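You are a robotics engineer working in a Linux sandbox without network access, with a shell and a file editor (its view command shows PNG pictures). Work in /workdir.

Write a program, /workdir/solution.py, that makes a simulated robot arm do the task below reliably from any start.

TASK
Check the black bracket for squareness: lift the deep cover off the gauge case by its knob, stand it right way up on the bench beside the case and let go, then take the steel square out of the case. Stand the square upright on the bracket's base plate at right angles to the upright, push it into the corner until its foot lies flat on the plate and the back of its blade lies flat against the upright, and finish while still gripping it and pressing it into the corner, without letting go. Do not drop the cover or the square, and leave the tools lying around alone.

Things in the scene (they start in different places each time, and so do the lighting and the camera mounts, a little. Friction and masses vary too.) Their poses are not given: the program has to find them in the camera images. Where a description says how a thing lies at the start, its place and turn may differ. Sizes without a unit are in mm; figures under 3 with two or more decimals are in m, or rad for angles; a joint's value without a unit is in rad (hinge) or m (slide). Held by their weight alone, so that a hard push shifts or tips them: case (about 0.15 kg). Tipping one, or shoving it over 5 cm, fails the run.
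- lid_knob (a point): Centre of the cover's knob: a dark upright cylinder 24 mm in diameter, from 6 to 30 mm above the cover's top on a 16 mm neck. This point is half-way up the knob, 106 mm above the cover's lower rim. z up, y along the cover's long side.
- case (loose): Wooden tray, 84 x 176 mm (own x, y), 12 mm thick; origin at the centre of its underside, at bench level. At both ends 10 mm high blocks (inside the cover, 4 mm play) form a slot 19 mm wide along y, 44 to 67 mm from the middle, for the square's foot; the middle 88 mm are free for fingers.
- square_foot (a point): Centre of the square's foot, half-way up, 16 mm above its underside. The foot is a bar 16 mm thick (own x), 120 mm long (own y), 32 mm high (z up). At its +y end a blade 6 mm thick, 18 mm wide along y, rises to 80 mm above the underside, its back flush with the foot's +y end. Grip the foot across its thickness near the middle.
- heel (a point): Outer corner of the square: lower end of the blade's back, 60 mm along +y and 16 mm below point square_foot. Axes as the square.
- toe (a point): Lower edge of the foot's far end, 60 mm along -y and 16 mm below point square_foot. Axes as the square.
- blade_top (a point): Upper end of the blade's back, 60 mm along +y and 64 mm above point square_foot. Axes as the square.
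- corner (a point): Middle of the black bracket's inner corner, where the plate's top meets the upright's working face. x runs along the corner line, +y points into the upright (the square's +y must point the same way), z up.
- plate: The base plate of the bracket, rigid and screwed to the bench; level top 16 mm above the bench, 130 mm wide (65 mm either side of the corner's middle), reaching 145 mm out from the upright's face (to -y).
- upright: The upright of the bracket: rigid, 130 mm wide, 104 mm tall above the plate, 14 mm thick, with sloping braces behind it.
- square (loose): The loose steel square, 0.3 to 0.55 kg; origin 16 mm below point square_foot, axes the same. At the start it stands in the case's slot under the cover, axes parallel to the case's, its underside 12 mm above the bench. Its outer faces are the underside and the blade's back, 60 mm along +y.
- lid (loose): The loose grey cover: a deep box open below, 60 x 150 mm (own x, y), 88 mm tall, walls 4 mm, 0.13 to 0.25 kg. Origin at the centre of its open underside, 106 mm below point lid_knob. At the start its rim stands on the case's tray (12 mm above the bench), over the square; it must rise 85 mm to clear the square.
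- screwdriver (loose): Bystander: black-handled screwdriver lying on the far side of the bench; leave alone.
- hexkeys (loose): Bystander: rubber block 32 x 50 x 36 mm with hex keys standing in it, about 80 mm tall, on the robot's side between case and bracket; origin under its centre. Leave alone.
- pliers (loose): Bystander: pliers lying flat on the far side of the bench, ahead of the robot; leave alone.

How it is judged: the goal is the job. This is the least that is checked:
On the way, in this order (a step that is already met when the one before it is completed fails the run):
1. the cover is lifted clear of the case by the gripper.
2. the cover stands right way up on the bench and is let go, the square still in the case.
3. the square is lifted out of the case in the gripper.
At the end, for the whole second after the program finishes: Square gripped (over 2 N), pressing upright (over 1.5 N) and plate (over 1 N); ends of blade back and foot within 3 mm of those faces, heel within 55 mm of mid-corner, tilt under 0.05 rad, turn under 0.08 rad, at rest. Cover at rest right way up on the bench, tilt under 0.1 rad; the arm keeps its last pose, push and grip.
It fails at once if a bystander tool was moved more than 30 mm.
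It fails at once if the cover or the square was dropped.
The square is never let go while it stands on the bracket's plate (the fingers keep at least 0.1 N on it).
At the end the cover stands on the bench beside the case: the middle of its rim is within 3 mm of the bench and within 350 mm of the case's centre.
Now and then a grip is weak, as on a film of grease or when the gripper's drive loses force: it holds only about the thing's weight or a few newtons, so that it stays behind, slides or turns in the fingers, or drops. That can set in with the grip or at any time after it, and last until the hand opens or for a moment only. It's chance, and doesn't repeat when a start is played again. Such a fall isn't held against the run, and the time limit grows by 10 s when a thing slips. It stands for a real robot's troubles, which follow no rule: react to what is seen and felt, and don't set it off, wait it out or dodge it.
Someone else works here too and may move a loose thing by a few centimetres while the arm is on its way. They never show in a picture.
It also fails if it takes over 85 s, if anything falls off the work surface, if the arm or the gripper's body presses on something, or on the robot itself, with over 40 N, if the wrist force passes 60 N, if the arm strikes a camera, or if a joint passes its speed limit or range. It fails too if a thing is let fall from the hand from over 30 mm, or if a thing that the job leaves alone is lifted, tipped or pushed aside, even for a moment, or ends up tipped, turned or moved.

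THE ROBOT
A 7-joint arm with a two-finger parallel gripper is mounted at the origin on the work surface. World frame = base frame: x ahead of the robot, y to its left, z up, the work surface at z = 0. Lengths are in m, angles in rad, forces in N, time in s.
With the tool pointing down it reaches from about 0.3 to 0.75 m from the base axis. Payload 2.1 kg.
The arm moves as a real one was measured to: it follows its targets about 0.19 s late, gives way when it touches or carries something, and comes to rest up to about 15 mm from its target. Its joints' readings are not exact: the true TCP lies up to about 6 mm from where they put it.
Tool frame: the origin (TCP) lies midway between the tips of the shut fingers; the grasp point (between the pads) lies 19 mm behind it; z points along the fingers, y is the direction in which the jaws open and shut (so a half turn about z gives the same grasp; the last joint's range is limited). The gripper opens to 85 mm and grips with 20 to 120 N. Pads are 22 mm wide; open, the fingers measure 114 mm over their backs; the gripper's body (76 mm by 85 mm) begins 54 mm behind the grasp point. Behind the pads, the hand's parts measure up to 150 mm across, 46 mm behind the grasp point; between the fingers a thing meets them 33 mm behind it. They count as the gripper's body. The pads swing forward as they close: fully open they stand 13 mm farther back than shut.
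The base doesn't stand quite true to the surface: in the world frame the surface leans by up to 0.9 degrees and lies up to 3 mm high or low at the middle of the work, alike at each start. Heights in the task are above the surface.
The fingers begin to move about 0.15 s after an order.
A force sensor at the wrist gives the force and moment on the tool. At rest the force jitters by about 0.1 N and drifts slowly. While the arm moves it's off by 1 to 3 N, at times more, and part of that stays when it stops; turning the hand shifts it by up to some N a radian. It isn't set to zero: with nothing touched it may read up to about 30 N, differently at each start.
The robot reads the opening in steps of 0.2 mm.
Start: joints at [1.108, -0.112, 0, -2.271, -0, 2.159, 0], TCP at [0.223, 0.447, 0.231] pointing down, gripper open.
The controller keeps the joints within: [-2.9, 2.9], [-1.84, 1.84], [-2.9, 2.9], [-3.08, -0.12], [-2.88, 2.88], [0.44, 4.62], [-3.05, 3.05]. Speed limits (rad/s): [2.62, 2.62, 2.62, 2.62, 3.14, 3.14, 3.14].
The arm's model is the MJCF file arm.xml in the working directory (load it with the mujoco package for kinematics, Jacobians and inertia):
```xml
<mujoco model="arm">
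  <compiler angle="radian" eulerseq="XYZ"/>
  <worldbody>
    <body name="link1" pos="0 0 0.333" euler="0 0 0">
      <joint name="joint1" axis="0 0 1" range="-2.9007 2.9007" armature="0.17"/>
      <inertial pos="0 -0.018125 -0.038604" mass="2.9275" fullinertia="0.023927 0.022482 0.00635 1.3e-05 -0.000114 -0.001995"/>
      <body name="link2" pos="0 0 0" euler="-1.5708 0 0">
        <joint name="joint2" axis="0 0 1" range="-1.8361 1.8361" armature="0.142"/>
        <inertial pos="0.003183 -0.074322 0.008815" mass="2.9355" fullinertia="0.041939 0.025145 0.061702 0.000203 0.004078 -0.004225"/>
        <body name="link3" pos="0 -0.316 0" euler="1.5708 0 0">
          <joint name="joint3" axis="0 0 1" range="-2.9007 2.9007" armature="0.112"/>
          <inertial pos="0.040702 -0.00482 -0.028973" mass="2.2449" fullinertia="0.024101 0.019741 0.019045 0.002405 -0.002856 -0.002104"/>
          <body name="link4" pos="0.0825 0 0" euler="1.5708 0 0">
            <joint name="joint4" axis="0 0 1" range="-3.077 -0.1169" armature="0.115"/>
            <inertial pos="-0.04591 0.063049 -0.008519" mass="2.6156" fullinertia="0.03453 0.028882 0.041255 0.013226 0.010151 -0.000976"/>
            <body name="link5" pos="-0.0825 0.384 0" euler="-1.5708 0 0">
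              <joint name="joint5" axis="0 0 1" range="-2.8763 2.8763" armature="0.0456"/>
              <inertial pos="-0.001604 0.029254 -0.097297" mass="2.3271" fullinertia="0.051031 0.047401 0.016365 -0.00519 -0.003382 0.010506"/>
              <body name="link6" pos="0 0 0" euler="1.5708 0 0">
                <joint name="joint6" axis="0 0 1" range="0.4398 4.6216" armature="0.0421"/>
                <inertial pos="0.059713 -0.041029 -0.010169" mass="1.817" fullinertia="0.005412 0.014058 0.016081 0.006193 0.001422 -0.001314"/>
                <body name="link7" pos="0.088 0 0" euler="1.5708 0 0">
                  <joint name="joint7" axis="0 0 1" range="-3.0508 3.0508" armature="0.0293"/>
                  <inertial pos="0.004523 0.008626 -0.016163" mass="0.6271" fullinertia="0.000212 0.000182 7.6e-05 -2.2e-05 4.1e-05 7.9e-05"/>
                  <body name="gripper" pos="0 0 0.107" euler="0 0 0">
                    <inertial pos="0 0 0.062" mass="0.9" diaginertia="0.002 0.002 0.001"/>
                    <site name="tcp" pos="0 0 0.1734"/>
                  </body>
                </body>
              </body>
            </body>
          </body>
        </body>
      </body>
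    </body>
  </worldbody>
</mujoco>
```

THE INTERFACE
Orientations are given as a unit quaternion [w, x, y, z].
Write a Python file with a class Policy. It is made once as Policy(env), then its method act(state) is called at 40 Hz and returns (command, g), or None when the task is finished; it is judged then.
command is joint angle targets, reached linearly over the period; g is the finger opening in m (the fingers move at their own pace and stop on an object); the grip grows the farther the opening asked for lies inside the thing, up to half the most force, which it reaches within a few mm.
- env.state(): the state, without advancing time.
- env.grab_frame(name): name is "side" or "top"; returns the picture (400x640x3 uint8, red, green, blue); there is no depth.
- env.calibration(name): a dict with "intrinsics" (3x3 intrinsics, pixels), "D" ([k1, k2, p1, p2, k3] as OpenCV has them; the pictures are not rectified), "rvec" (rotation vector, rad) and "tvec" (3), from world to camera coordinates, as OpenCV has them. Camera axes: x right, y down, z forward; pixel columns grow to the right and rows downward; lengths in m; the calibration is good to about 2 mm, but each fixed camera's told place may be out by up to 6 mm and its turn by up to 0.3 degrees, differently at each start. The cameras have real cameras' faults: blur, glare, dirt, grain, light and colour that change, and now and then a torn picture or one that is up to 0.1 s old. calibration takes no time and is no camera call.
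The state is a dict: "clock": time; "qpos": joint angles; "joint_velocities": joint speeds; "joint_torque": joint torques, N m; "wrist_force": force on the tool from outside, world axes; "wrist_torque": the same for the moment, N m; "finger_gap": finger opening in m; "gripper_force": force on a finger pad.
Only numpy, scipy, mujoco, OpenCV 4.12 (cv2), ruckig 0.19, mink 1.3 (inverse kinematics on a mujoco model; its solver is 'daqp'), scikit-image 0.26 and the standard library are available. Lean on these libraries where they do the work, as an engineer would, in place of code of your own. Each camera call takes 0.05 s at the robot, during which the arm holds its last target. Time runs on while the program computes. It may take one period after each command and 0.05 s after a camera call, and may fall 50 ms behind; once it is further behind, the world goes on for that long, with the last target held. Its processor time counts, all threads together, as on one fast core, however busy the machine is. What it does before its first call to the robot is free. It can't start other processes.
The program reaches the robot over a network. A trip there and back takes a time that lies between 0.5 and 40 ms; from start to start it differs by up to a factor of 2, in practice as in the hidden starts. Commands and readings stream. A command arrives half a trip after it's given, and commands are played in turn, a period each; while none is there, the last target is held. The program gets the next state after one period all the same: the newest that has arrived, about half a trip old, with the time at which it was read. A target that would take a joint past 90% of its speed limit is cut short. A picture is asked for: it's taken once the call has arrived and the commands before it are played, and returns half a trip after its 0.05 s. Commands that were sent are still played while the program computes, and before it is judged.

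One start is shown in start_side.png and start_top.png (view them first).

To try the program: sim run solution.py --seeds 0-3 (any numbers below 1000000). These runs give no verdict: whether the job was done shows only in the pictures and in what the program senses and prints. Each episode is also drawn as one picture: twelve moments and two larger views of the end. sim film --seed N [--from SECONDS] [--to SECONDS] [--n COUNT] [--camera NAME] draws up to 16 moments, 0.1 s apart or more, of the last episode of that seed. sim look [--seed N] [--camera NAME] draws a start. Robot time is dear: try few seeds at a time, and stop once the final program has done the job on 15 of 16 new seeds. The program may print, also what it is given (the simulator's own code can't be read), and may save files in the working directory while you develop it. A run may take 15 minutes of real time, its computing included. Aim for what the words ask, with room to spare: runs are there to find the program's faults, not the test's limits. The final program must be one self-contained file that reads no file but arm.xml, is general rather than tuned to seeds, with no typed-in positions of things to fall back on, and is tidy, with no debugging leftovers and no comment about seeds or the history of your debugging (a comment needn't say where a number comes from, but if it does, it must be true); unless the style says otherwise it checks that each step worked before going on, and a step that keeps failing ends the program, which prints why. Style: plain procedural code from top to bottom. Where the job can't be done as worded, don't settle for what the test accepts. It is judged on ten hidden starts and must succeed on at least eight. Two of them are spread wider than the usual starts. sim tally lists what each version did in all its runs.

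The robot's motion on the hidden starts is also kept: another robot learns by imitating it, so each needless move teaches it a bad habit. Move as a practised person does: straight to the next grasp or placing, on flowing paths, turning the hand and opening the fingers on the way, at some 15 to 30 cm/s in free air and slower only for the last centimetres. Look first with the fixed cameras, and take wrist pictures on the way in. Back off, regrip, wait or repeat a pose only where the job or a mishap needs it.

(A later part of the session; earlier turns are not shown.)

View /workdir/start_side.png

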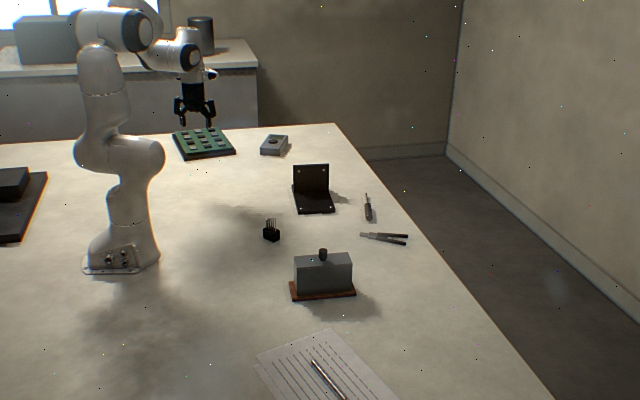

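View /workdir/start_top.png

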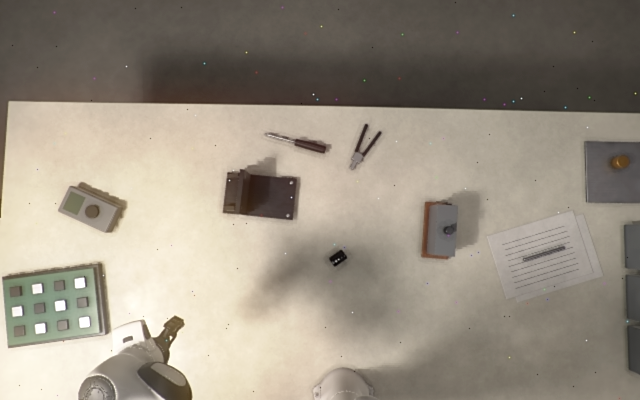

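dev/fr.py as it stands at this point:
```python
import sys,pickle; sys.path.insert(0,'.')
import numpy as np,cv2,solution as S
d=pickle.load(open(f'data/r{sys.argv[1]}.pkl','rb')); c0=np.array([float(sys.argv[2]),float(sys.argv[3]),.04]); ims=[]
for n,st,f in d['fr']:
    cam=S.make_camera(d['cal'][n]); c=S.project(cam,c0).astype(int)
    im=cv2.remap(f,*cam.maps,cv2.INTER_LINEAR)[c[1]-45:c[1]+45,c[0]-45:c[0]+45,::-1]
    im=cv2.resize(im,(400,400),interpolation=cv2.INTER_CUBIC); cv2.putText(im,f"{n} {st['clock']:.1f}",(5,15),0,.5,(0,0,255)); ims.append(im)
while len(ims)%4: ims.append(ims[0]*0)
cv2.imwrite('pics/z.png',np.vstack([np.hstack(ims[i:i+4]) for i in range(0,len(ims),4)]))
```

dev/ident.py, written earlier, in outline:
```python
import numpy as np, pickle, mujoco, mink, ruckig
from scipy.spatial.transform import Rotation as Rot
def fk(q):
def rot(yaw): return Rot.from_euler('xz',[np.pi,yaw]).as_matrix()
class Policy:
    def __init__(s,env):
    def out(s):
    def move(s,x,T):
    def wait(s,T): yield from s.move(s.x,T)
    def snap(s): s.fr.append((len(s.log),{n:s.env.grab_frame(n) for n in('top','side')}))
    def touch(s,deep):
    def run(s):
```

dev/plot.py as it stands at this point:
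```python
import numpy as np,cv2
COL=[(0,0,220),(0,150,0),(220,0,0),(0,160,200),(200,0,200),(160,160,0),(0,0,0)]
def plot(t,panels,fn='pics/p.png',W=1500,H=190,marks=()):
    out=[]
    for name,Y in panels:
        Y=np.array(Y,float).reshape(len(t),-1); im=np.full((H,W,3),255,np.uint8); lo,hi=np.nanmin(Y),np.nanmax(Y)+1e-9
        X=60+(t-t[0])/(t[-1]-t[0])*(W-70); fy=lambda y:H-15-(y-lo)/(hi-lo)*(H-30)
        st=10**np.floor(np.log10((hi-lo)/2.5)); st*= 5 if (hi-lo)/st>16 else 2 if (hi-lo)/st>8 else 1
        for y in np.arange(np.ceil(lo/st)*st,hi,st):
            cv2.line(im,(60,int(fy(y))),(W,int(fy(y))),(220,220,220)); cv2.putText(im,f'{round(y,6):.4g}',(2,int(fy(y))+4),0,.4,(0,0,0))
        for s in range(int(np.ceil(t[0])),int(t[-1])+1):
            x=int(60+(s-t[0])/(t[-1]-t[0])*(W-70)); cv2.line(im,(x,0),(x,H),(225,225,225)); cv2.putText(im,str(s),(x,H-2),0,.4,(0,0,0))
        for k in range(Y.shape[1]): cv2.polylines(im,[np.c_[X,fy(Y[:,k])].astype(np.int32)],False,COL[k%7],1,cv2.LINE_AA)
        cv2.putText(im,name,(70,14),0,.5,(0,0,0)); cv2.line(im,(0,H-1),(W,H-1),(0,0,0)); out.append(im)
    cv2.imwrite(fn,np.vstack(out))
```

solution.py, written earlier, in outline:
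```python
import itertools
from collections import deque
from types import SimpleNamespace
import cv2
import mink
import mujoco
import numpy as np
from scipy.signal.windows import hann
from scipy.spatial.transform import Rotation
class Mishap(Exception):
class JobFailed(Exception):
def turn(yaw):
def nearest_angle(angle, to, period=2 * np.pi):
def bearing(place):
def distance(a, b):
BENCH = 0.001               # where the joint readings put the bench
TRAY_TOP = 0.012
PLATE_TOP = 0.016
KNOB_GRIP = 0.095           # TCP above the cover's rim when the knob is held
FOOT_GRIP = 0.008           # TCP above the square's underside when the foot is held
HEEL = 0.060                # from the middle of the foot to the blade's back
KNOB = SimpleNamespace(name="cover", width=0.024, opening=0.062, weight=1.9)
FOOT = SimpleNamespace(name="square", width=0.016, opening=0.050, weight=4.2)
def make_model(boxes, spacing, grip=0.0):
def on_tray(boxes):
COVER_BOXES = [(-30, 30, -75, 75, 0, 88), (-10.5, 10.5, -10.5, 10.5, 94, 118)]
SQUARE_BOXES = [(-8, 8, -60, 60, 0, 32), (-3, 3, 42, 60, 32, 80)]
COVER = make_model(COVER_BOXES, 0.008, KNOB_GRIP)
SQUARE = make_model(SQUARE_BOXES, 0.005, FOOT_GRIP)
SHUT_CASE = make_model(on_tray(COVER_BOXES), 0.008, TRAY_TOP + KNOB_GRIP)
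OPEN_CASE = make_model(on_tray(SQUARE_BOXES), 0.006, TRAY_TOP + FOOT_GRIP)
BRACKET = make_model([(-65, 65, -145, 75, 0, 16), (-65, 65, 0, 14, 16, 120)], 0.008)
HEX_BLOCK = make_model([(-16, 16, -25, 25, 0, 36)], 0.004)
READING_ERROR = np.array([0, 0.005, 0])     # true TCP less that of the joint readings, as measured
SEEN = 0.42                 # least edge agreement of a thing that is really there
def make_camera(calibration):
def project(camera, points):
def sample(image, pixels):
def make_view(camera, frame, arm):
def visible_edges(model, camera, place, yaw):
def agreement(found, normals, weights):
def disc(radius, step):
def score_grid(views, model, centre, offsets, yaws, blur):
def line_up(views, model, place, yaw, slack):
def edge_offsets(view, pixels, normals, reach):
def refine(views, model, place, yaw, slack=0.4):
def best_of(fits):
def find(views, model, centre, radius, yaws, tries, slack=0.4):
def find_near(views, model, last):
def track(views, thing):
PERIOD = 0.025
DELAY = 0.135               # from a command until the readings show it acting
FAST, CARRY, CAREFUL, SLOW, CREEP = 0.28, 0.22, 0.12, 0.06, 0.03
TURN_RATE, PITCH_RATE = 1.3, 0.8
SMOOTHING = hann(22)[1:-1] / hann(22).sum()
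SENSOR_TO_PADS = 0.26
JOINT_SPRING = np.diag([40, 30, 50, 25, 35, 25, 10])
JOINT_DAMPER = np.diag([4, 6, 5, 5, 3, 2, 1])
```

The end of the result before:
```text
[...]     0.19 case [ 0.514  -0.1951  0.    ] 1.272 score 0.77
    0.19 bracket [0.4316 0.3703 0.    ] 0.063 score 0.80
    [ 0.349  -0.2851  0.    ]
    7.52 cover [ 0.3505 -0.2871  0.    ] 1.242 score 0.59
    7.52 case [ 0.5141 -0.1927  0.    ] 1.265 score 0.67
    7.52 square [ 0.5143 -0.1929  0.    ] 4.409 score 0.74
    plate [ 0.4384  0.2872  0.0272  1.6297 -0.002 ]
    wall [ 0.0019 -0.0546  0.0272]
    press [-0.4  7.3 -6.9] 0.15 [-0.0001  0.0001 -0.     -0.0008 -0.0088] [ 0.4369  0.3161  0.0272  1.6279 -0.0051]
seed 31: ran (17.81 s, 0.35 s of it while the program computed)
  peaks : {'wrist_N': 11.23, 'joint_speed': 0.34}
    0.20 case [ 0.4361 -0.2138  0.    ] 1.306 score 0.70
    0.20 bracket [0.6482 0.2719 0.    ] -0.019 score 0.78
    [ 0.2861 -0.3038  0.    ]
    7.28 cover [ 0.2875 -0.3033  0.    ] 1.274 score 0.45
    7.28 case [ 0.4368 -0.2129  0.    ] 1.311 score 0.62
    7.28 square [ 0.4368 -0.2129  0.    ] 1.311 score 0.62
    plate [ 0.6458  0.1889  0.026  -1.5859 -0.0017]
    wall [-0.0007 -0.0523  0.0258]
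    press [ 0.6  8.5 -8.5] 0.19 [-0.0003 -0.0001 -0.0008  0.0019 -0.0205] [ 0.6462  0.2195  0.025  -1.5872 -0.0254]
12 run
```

```bash
cd /workdir; python dev/fr.py 31 .436 -.214; cat > dev/pg.py <<'E'
import sys,pickle; sys.path.insert(0,'dev')
from ident import *; from plot import plot
P=[]
for s in sys.argv[1:]:
    L=pickle.load(open(f'data/r{s}.pkl','rb'))['log']; A=lambda k:np.array([l[k] for l in L])
    t=A('clock'); tt=np.arange(4,19,.0125); I=lambda y:np.interp(tt,t,y)
    F=A('wrist_force')-L[0]['wrist_force']; z=np.array([fk(q)[0][2] for q in A('qpos')])
    P.append((s,np.c_[I(A('gripper_force')).clip(48,70)-50,I(F[:,2]).clip(-10,15),I(z)*100,I(A('finger_gap')).clip(.01,.025)*1000-10]))
plot(tt,P)
E
python dev/pg.py 20 21 26 28 31 24 22
```

View /workdir/pics/z.png

View /workdir/pics/p.png

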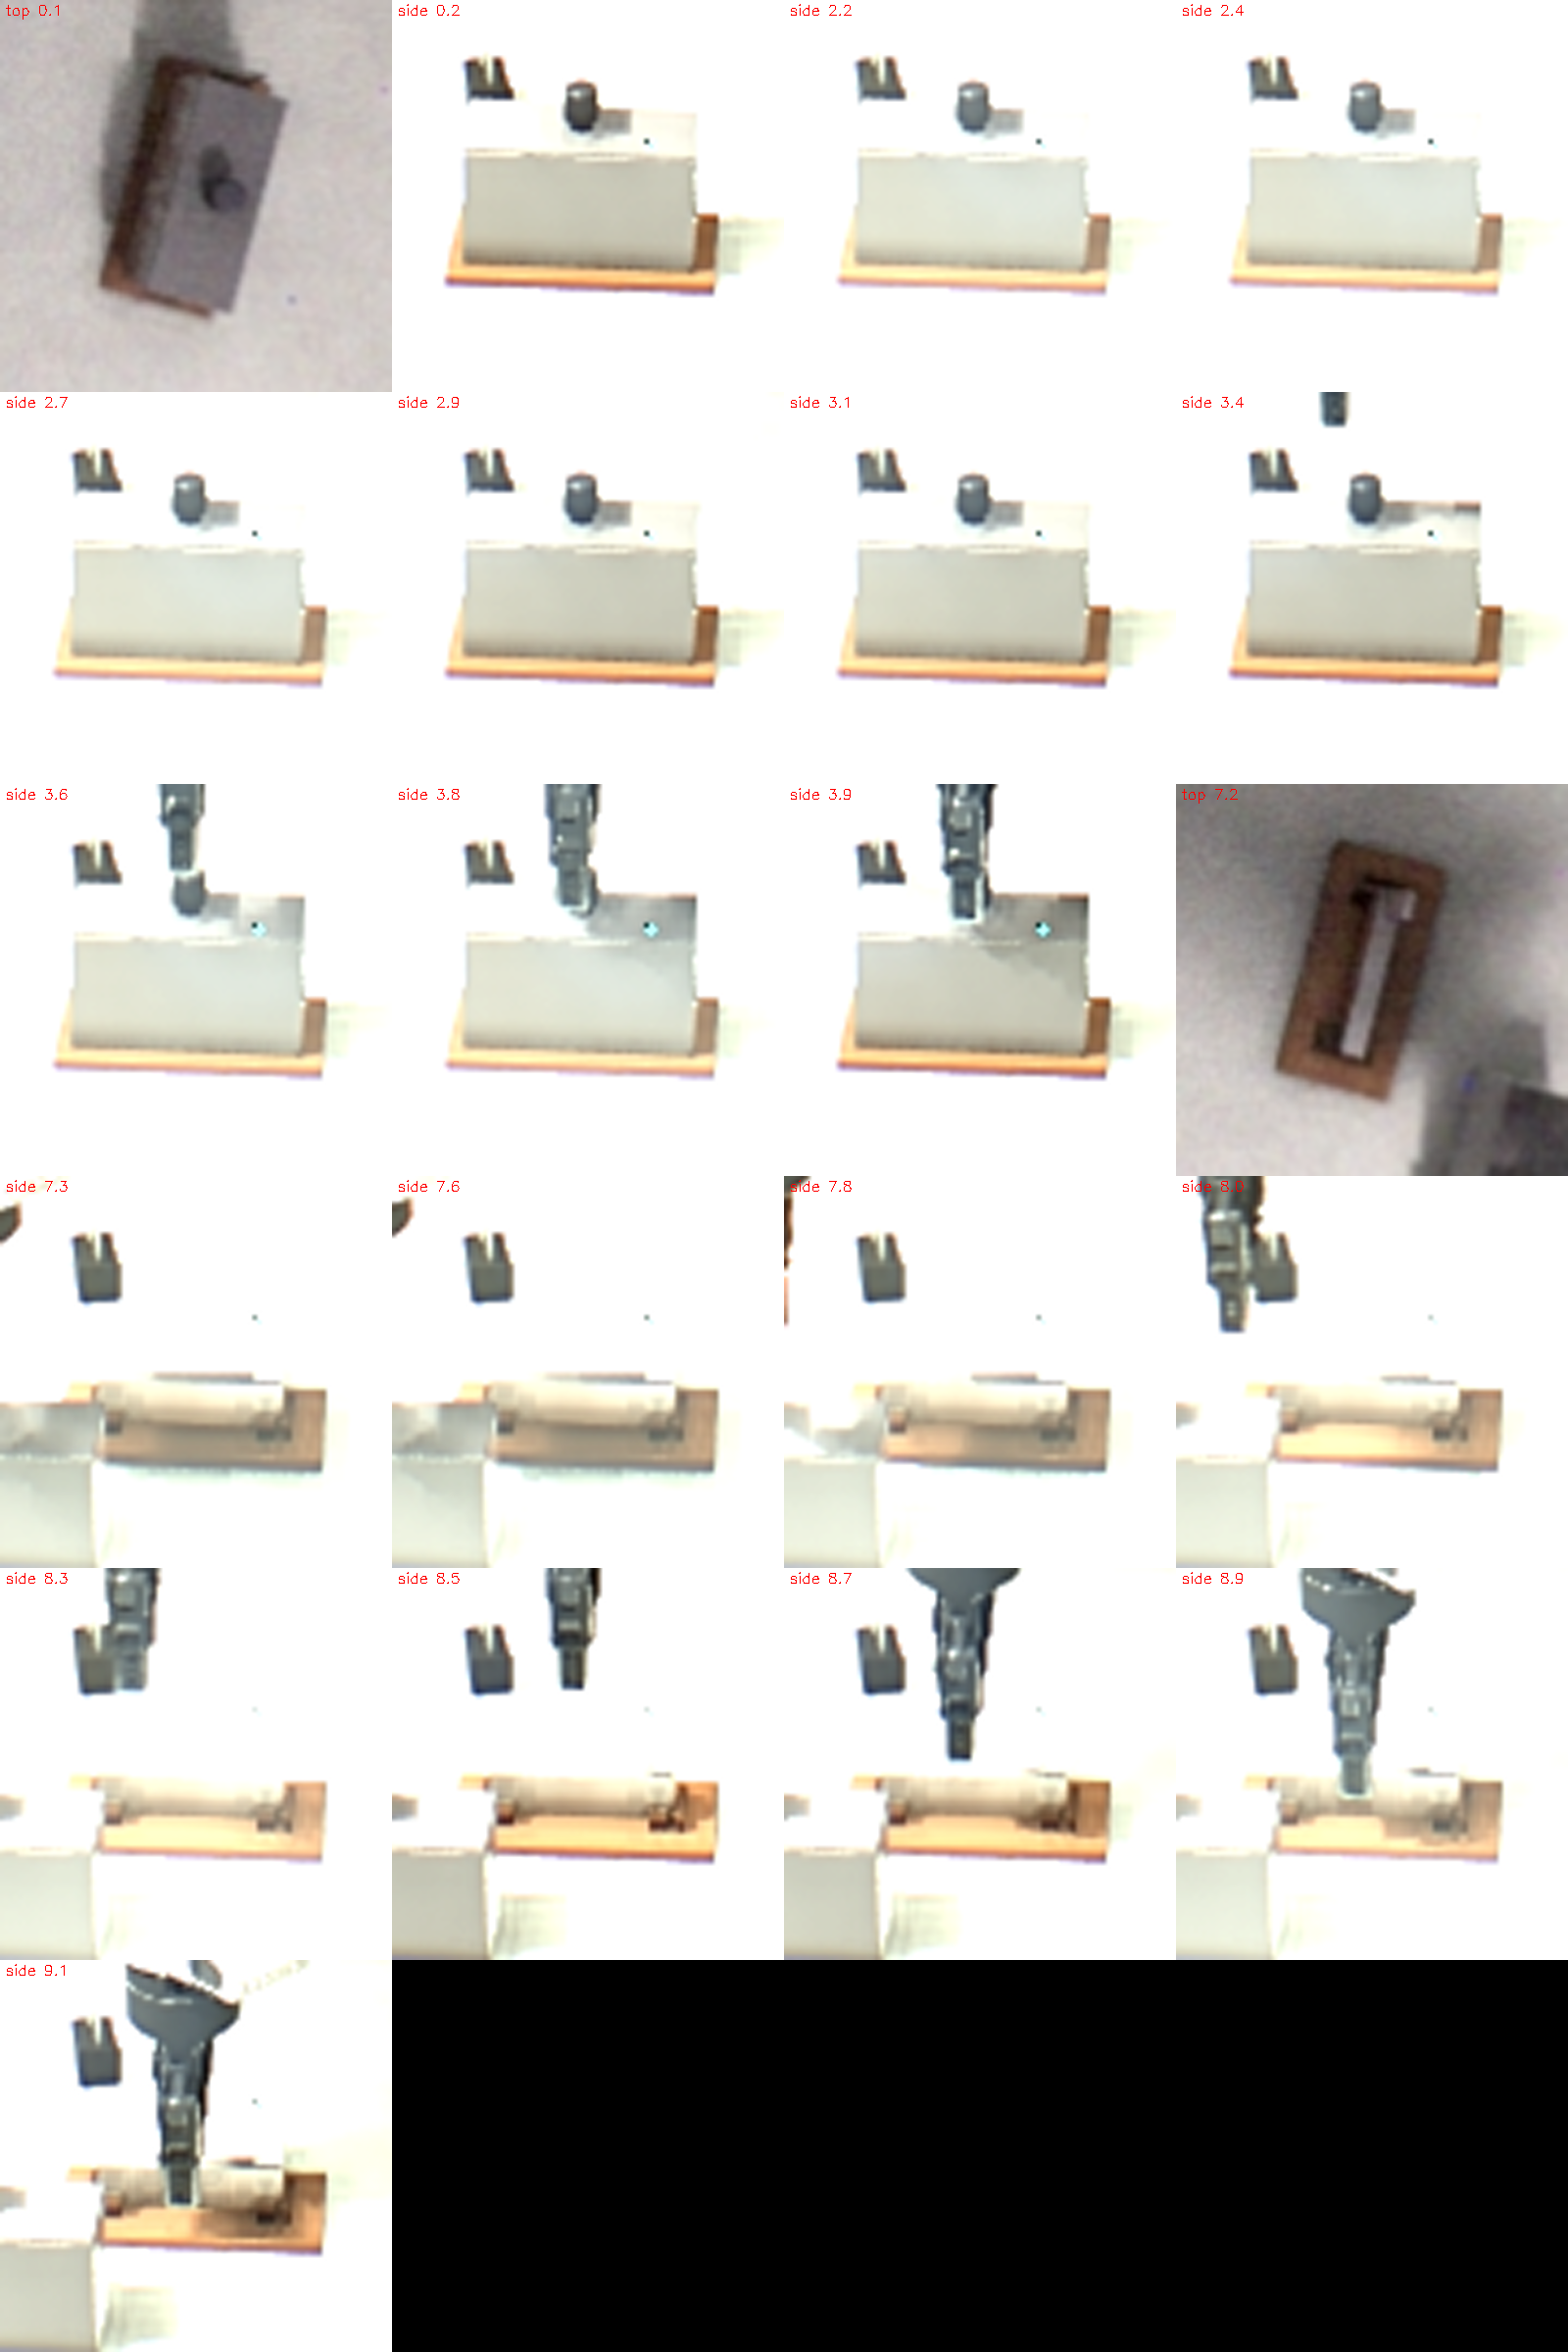

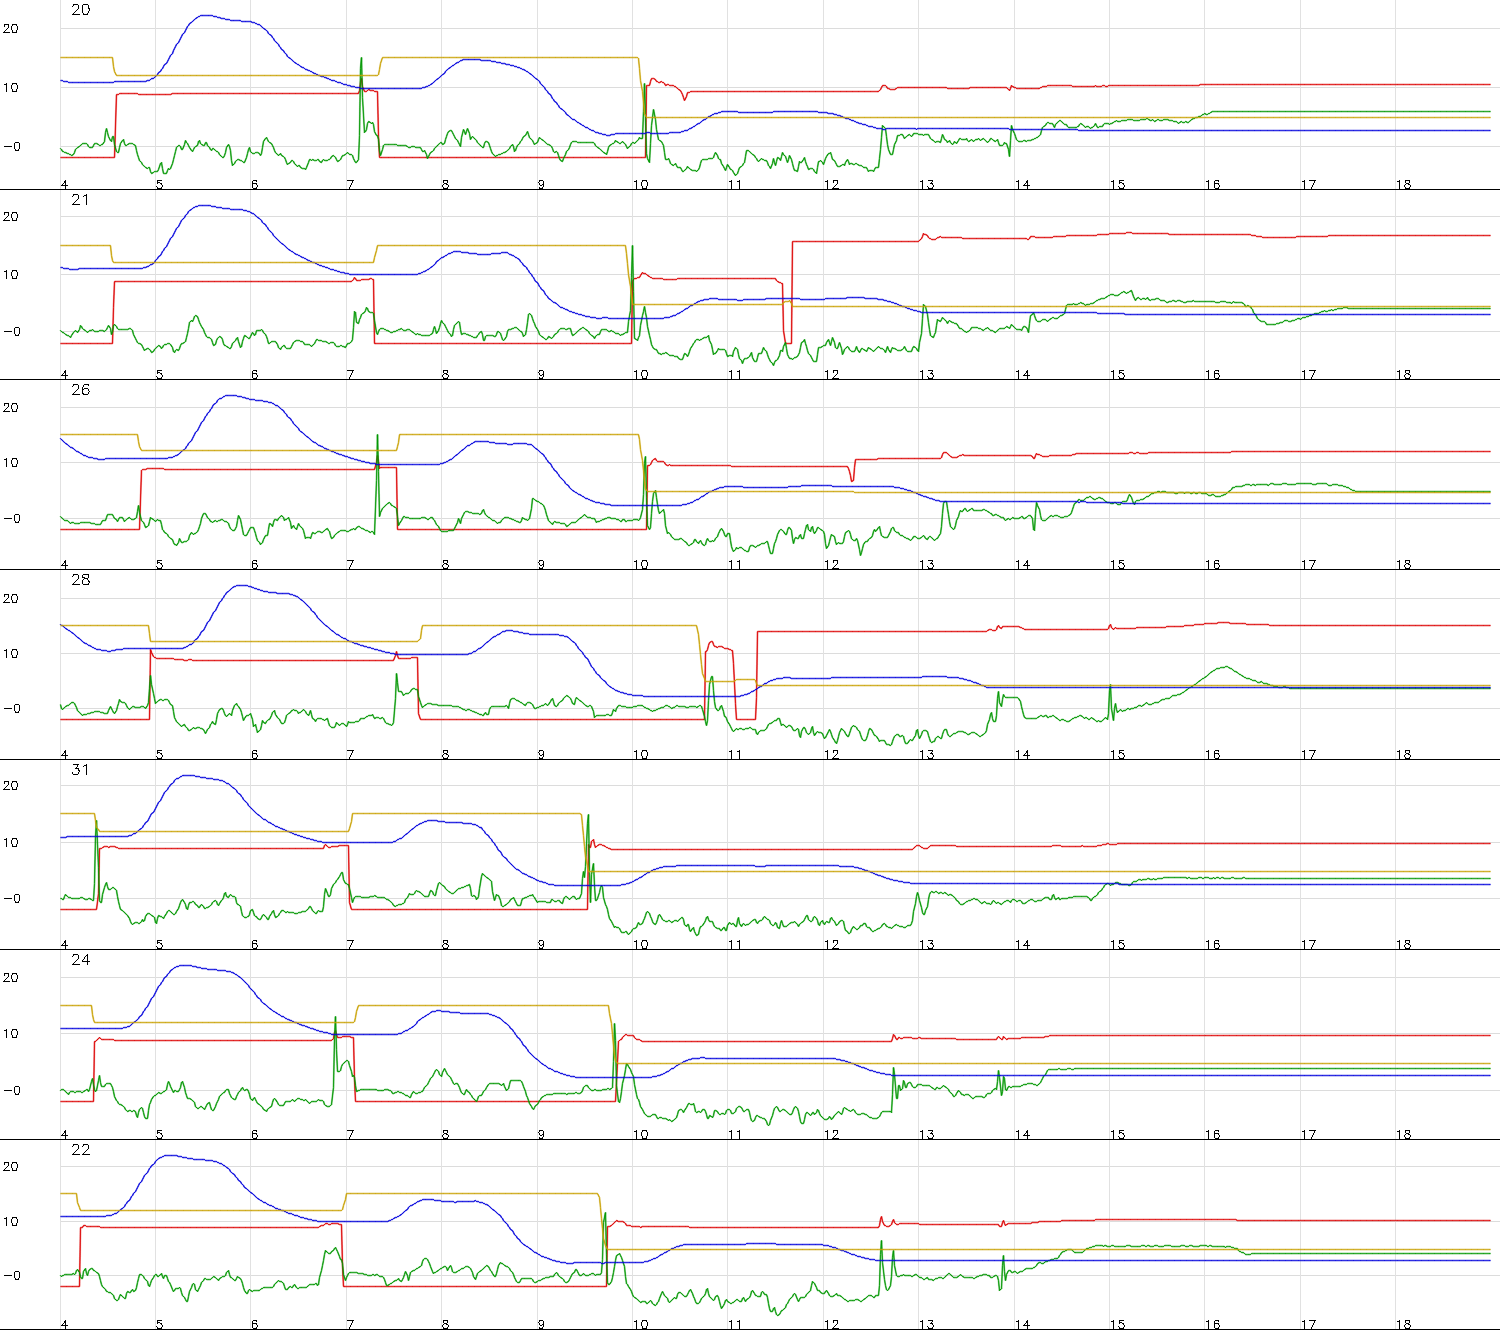

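```bash
cd /workdir; cat > dev/t4.py <<'E'
import sys,pickle,re,glob; sys.path.insert(0,'.')
from solution import *
import solution
np.set_printoptions(precision=2,suppress=True,linewidth=220)
BLADE=make_model([(-3,3,42,60,32,80)],.003)
def cams(d):
    class Env:
        def state(s): return d['fr'][0][1]
        def calibration(s,n): return d['cal'][n]
        def grab_frame(s,n): return [f for m,_,f in d['fr'] if m==n][0]
    r=make_robot(Env()); g=survey(r); g.send(None)
    try:
        while 1: g.send(d['fr'][0][1])
    except StopIteration as e: return r,e.value
def view(r,fr):
    r.state=fr[1]; return make_view(r.cameras[fr[0]],fr[2],arm_balls(r))
def blade(v,p,yaw):
    pts,px,n,w=visible_edges(BLADE,v.camera,p+(0,0,.012),yaw); w=w*(pts[:,2]>.046)
    return agreement(sample(v.field,px[None]),n,w/w.sum())[0]
if __name__=='__main__':
  ims=[]
  for s in [*range(8,14),*range(20,32)]:
    d=pickle.load(open(f'data/r{s}.pkl','rb')); r,sc=cams(d)
    i=[k for k,f in enumerate(d['fr']) if f[0]=='top'][1]
    V=[view(r,f) for f in d['fr'][i:]]
    c=find_near(V[:2],OPEN_CASE,sc.case); c=refine(V[:2],OPEN_CASE,c.place,c.yaw+np.pi)
    print(s,np.array([[blade(v,c.place,c.yaw),blade(v,c.place,c.yaw+np.pi)] for v in (V[0],V[1],V[-1])]).ravel(),
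      'sq',np.array([refine(v,SQUARE,c.place+(0,0,.012),c.yaw).score for v in (V[:1],V[1:2],V[-1:])]),'open',np.array([refine([v],OPEN_CASE,c.place,c.yaw).score for v in V[1:]]),
      'keys',1000*(find_near(V[-1:],HEX_BLOCK,sc.keys).place-sc.keys.place)[:2].round(3))
    u=project(V[0].camera,c.place+(0,0,.04)).astype(int); im=cv2.remap(d['fr'][i][2],*V[0].camera.maps,1)[u[1]-36:u[1]+36,u[0]-24:u[0]+24,::-1]
    ims.append(cv2.resize(im,None,fx=3.6,fy=3.6,interpolation=cv2.INTER_CUBIC))
  cv2.imwrite('pics/z.png',np.vstack([np.hstack(ims[:9]),np.hstack(ims[9:])]))
  for s in (21,28):
    L=pickle.load(open(f'data/r{s}.pkl','rb'))['log']; print([(round(l['clock'],2),round(l['gripper_force'],1)) for l in L if 10.9<l['clock']<11.8 and l['gripper_force']<58])
E
OPENBLAS_NUM_THREADS=1 python dev/t4.py
```

View /workdir/pics/z.png

```text
8 [ 0.51  0.15  0.29 -0.08  0.57 -0.06] sq [0.76 0.51 0.52] open [0.68 0.68 0.7  0.71 0.73 0.68 0.66 0.66 0.63 0.64] keys [-1. -4.]
9 [ 0.41  0.05  0.73 -0.12  0.28  0.01] sq [0.68 0.61 0.28] open [0.71 0.71 0.72 0.71 0.71 0.71 0.7  0.6  0.57 0.57] keys [-1.  6.]
10 [ 0.54  0.01  0.67 -0.09  0.53 -0.06] sq [0.71 0.56 0.37] open [0.7  0.7  0.7  0.68 0.68 0.66 0.66 0.6  0.57 0.56] keys [-1.  3.]
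11 [ 0.32  0.11  0.09 -0.07  0.22 -0.06] sq [0.72 0.51 0.45] open [0.61 0.63 0.65 0.68 0.59 0.64 0.68 0.59 0.56] keys [-0. -1.]
12 [ 0.44  0.06  0.58 -0.12  0.58 -0.09] sq [0.73 0.68 0.51] open [0.71 0.72 0.72 0.71 0.71 0.71 0.69 0.66 0.63 0.62] keys [-2.  2.]
13 [ 0.4   0.21  0.75 -0.11  0.74 -0.08] sq [0.69 0.63 0.51] open [0.66 0.65 0.8  0.64 0.64 0.8  0.64 0.65 0.39 0.65 0.59 0.42 0.6  0.58 0.37 0.57] keys [-1.  4.]
20 [ 0.55  0.12  0.66 -0.32  0.3   0.07] sq [0.73 0.51 0.2 ] open [0.67 0.67 0.64 0.62 0.61 0.67 0.65 0.5  0.48 0.53 0.49] keys [-18.  67.]
21 [ 0.25  0.36  0.76 -0.05  0.77 -0.08] sq [0.71 0.59 0.49] open [0.62 0.63 0.63 0.61 0.58 0.58 0.55 0.55 0.5  0.52] keys [17. 78.]
22 [ 0.39 -0.02  0.77 -0.1   0.57 -0.09] sq [0.78 0.61 0.37] open [0.65 0.65 0.65 0.64 0.65 0.64 0.63 0.57 0.53 0.51] keys [-2. 22.]
23 [ 0.32  0.09  0.73 -0.09  0.76 -0.11] sq [0.67 0.65 0.57] open [0.7  0.7  0.7  0.7  0.7  0.7  0.7  0.67 0.62] keys [-0.  0.]
24 [ 0.38  0.2   0.67 -0.52  0.66 -0.48] sq [0.75 0.64 0.47] open [0.72 0.73 0.73 0.73 0.69 0.69 0.69 0.64 0.64 0.62] keys [-1.  1.]
25 [ 0.37  0.04  0.58 -0.18  0.5  -0.16] sq [0.59 0.59 0.45] open [0.71 0.71 0.71 0.7  0.7  0.7  0.69 0.63 0.63 0.62] keys [0. 3.]
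26 [ 0.5   0.24 -0.04 -0.08  0.02 -0.15] sq [0.7  0.48 0.36] open [0.55 0.55 0.56 0.55 0.58 0.59 0.58 0.5  0.49] keys [-3.  7.]
27 [ 0.15  0.31  0.79 -0.06  0.75 -0.07] sq [0.62 0.6  0.47] open [0.65 0.63 0.63 0.64 0.65 0.65 0.65 0.62 0.59 0.58] keys [-0.  5.]
28 [ 0.45  0.04  0.46 -0.13  0.36  0.04] sq [0.63 0.49 0.21] open [0.63 0.63 0.63 0.63 0.61 0.62 0.61 0.51 0.51 0.41 0.47 0.47] keys [1. 3.]
29 [ 0.38  0.17  0.76 -0.41  0.64 -0.39] sq [0.81 0.46 0.36] open [0.54 0.52 0.52 0.53 0.53 0.54 0.52 0.46 0.45 0.44] keys [ -2. -29.]
30 [ 0.49  0.34  0.65 -0.07  0.66 -0.15] sq [0.74 0.64 0.59] open [0.66 0.66 0.66 0.66 0.66 0.66 0.68 0.63 0.63] keys [-1.  2.]
31 [ 0.5   0.15 -0.06  0.06 -0.04  0.06] sq [0.61 0.34 0.23] open [0.46 0.46 0.48 0.47 0.42 0.47 0.46 0.4  0.44] keys [1. 5.]
[(11.6, 42.1), (11.62, 34.4), (11.65, 30.1)]
[(11.08, 46.1), (11.11, 41.6), (11.13, 39.9), (11.16, 38.8), (11.18, 37.2), (11.21, 35.3), (11.23, 33.1), (11.26, 30.6), (11.28, 28.0)]
```

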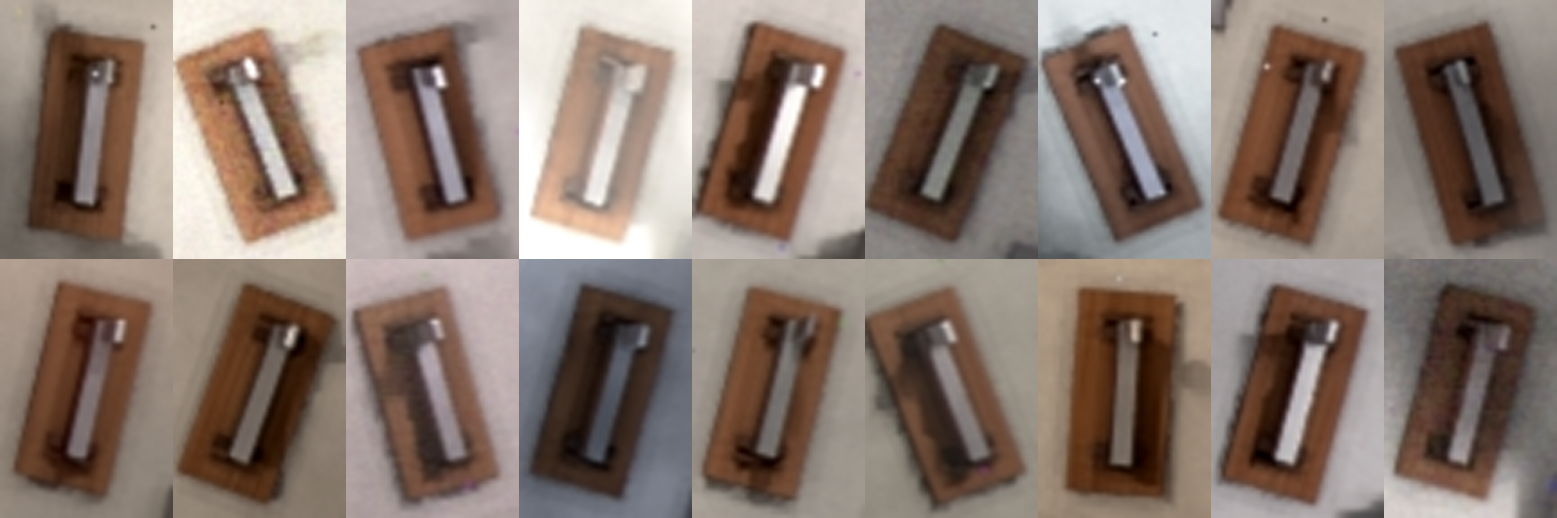

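```bash
cd /workdir; cat > dev/t5.py <<'E'
from t4 import *
FACE=np.array(list(itertools.product([0],[.046,.051,.056],np.linspace(.06,.08,5))))
for s in [*range(8,14),*range(20,32)]:
    d=pickle.load(open(f'data/r{s}.pkl','rb')); r,sc=cams(d)
    i=[k for k,f in enumerate(d['fr']) if f[0]=='top'][1]
    V=[view(r,f) for f in d['fr'][i:]]
    c=find_near(V[:2],OPEN_CASE,sc.case); c=refine(V[:2],OPEN_CASE,c.place,c.yaw+np.pi)
    o=[]
    for k in (0,1):
        im=cv2.remap(d['fr'][i+k][2],*V[k].camera.maps,1).astype(np.float32)+8
        a=[np.log(sample(im,project(V[k].camera,FACE@turn(y).T+c.place+(0,0,.012))[None])[0]).mean(0) for y in (c.yaw,c.yaw+np.pi)]
        o+=[(a[0][2]-a[0][0])-(a[1][2]-a[1][0])]
    F=[refine([v],OPEN_CASE,c.place,c.yaw) for v,f in zip(V,d['fr'][i:]) if f[0]=='side']
    G=[refine([view(r,f)],SHUT_CASE,sc.case.place,sc.case.yaw) for f in d['fr'][2:i]]
    print(s,np.array(o),round(c.place[1],2),'open dy',np.array([1000*(f.place-c.place)[1] for f in F]).round(0),'yaw',np.abs([f.yaw-c.yaw for f in F]).max().round(2),'shut dy',np.array([1000*(f.place-sc.case.place)[1] for f in G]).round(0),np.abs([f.yaw-sc.case.yaw for f in G]).max().round(2),min(f.score for f in G).round(2))
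E
OPENBLAS_NUM_THREADS=1 python dev/t5.py
```

```text
8 [-0.02  0.04] -0.13 open dy [-0. -0. -0. -0. -1. -1. -1. -1. -1.  0.] yaw 0.03 shut dy [-1. -1. -1. -1. -1. -1.  0.  1.  1.] 0.04 0.73
9 [ 0.13 -0.19] -0.2 open dy [-1. -1. -1. -1. -1. -1. -0. -1. -0.  0.] yaw 0.01 shut dy [-0. -0. -0. -0.  0.  0.  0.  0.  0.] 0.01 0.64
10 [ 0.26 -0.  ] -0.27 open dy [-1. -1. -1. -1. -1. -1. -0. -0.  0.  0.] yaw 0.01 shut dy [1. 1. 1. 1. 1. 1. 1. 1. 1.] 0.01 0.59
11 [-0.04 -0.09] -0.21 open dy [2. 2. 2. 1. 1. 1. 1. 1. 2.] yaw 0.02 shut dy [0. 0. 1. 1. 1. 0. 1. 2. 2.] 0.01 0.74
12 [ 0.3  -0.01] -0.26 open dy [-2. -2. -2. -2. -1. -2. -2. -0. -0. -0.] yaw 0.01 shut dy [-1. -1. -1. -1. -1. -1. -1. -1. -1.] 0.01 0.73
13 [ 0.18 -0.07] -0.23 open dy [-12. -12. -12. -12. -11. -12. -13. -12.  -9.  -9. -10.] yaw 0.1 shut dy [-0. -0. -0. -0. -0. -0. -0. -0.  0.] 0.01 0.72
20 [0.01 0.03] -0.16 open dy [-1. -1. -1. -1. -1. -1. -1. -3. -1. -1.] yaw 0.0 shut dy [-0. -0. -0. -0. -0. -0.  0.  0.  1.] 0.01 0.69
21 [ 0.01 -0.06] -0.15 open dy [-2. -2. -2. -2. -2. -2. -2. -1. -2. -2.] yaw 0.02 shut dy [-0. -1.  0.  1. -0. -0. -1. -2. -0.] 0.01 0.61
22 [ 0.04 -0.05] -0.08 open dy [-1. -1. -1. -1. -1. -1. -0. -1. -1. -1.] yaw 0.02 shut dy [1. 1. 1. 1. 1. 1. 1. 1. 1.] 0.02 0.68
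23 [ 0.23 -0.14] -0.22 open dy [-0. -0. -0. -0. -0. -1. -0.  0.  0.] yaw 0.01 shut dy [ 0.  0. -0. -0.  0. -0. -0.  0.  0.] 0.02 0.81
24 [ 0.1  -0.05] -0.1 open dy [-2. -2. -2. -2. -3. -4. -4. -3. -2. -2.] yaw 0.02 shut dy [-1. -1. -1. -1. -1. -1. -1. -1. -0.] 0.0 0.69
25 [ 0.17 -0.08] -0.3 open dy [0. 1. 1. 1. 0. 0. 0. 1. 1. 1.] yaw 0.02 shut dy [0. 0. 0. 0. 0. 0. 0. 1. 1.] 0.02 0.71
26 [ 0.06 -0.  ] -0.24 open dy [1. 1. 1. 1. 1. 1. 1. 1. 1.] yaw 0.02 shut dy [-1. -1. -1. -1.  1.  3.  3.  3.  3.] 0.01 0.75
27 [ 0.08 -0.16] -0.23 open dy [ 0.  0.  0.  0. -0. -0. -0.  0.  0. -0.] yaw 0.01 shut dy [-1. -1. -1. -2. -2. -3. -2. -0. -0.] 0.02 0.66
28 [ 0.32 -0.06] -0.29 open dy [-2. -2. -2. -2. -2. -2. -2. -1. -5. -1. -1.] yaw 0.04 shut dy [ 1.  1.  1.  1.  1.  1.  1. -1.  1.] 0.01 0.66
29 [-0.01 -0.03] -0.09 open dy [-1. -1. -1. -1. -1. -1. -1. -1. -0. -1.] yaw 0.03 shut dy [-1. -1. -0. -1. -0. -1. -1. -0. -0.] 0.04 0.6
30 [ 0.03 -0.1 ] -0.19 open dy [0. 0. 0. 1. 0. 0. 1. 1. 1.] yaw 0.02 shut dy [2. 2. 2. 2. 3. 4. 3. 5. 4.] 0.03 0.74
31 [0.14 0.  ] -0.21 open dy [ 0. -0. -0. -1. -1. -1. -1.  2.  2.] yaw 0.02 shut dy [-0. -0. -0. -0. -0. -0.  0. -0. -0.] 0.01 0.63
```

```bash
cd /workdir; cat > dev/t5.py <<'E'
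from t4 import *
TOPF=np.array(list(itertools.product([0],[.047,.051,.055],[.08]))); FT=np.array(list(itertools.product([0],np.linspace(-.035,.035,7),[.032])))
def sc0(v,m,p,y):
    _,px,n,w=visible_edges(m,v.camera,p,y); return agreement(sample(v.field,px[None]),n,w)[0]/(w@sample(v.clear,px[None])[0].clip(.3))
def draw(f,cam,m,p,y):
    im=cv2.remap(f,*cam.maps,1); px=visible_edges(m,cam,p,y)[1]; c=px.mean(0).astype(int)
    im=cv2.resize(im[c[1]-30:c[1]+30,c[0]-45:c[0]+45,::-1],None,fx=7,fy=7,interpolation=cv2.INTER_CUBIC)
    for u in (px-c+[45.5,30.5])*7: cv2.circle(im,u.astype(int).tolist(),1,(0,255,0),-1)
    return im
if __name__=='__main__':
  for s in [*range(8,14),*range(20,32)]:
    d=pickle.load(open(f'data/r{s}.pkl','rb')); r,sc=cams(d)
    i=[k for k,f in enumerate(d['fr']) if f[0]=='top'][1]
    V=[view(r,f) for f in d['fr'][i:]]
    c=find_near(V[:2],OPEN_CASE,sc.case); c=refine(V[:2],OPEN_CASE,c.place,c.yaw+np.pi)
    im=np.log(cv2.remap(d['fr'][i][2],*V[0].camera.maps,1).astype(np.float32)+8)
    g=lambda P,y:sample(im,project(V[0].camera,P@turn(y).T+c.place+(0,0,.012))[None]+c.shifts[0])[0].mean(0)
    st=g(FT,c.yaw); a,b=[np.linalg.norm(g(TOPF,y)-st) for y in (c.yaw,c.yaw+np.pi)]
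    S=[v for v,f in zip(V,d['fr'][i:]) if f[0]=='side']
    print(s,np.array([a,b]),np.array([refine([v],OPEN_CASE,c.place,c.yaw).score-sc0(v,OPEN_CASE,c.place,c.yaw) for v in S]))
    if s==13:
        f=refine([V[1]],OPEN_CASE,c.place,c.yaw); cv2.imwrite('pics/z.png',np.hstack([draw(d['fr'][i+1][2],V[1].camera,OPEN_CASE,x.place,x.yaw) for x in (c,f)]))
E
OPENBLAS_NUM_THREADS=1 python dev/t5.py
```

View /workdir/pics/z.png

```text
8 [0.07 0.57] [0.01 0.01 0.01 0.01 0.01 0.01 0.01 0.01 0.02 0.01]
9 [0.33 1.81] [ 0.    0.01  0.02  0.02  0.02  0.02  0.01  0.02  0.   -0.  ]
10 [0.47 2.12] [ 0.01  0.01  0.01  0.01  0.01  0.01  0.   -0.    0.   -0.  ]
11 [0.14 0.54] [ 0.02  0.02  0.01  0.01 -0.   -0.    0.    0.    0.01]
12 [0.06 2.22] [0.02 0.02 0.02 0.02 0.02 0.02 0.03 0.02 0.02 0.02]
13 [0.09 2.4 ] [ 0.01  0.   -0.01 -0.   -0.02 -0.01  0.   -0.01 -0.01  0.   -0.  ]
20 [0.09 1.23] [0.   0.   0.   0.   0.   0.   0.   0.01 0.01 0.01]
21 [0.22 1.22] [ 0.01  0.01  0.01  0.01  0.01  0.    0.   -0.   -0.01  0.  ]
22 [0.37 0.21] [-0.01 -0.01 -0.01 -0.01 -0.   -0.01  0.   -0.    0.   -0.01]
23 [0.56 1.92] [-0.01 -0.01 -0.   -0.   -0.01 -0.01 -0.   -0.01 -0.01]
24 [0.51 0.91] [0.01 0.01 0.01 0.01 0.01 0.   0.   0.01 0.02 0.02]
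25 [0.06 1.4 ] [0.01 0.01 0.01 0.01 0.   0.   0.01 0.02 0.02 0.02]
26 [0.5  2.33] [0.01 0.01 0.01 0.01 0.02 0.02 0.02 0.   0.  ]
27 [0.23 1.36] [0.01 0.01 0.01 0.01 0.01 0.01 0.01 0.01 0.01 0.01]
28 [0.4  1.36] [0.04 0.04 0.04 0.04 0.04 0.04 0.05 0.02 0.04 0.01 0.01]
29 [0.29 0.35] [0.01 0.01 0.01 0.01 0.01 0.01 0.01 0.01 0.01 0.  ]
30 [0.26 0.86] [0.   0.   0.   0.01 0.   0.   0.01 0.01 0.01]
31 [0.08 1.24] [-0.01 -0.   -0.01 -0.01 -0.01 -0.03 -0.01 -0.01 -0.03]
```

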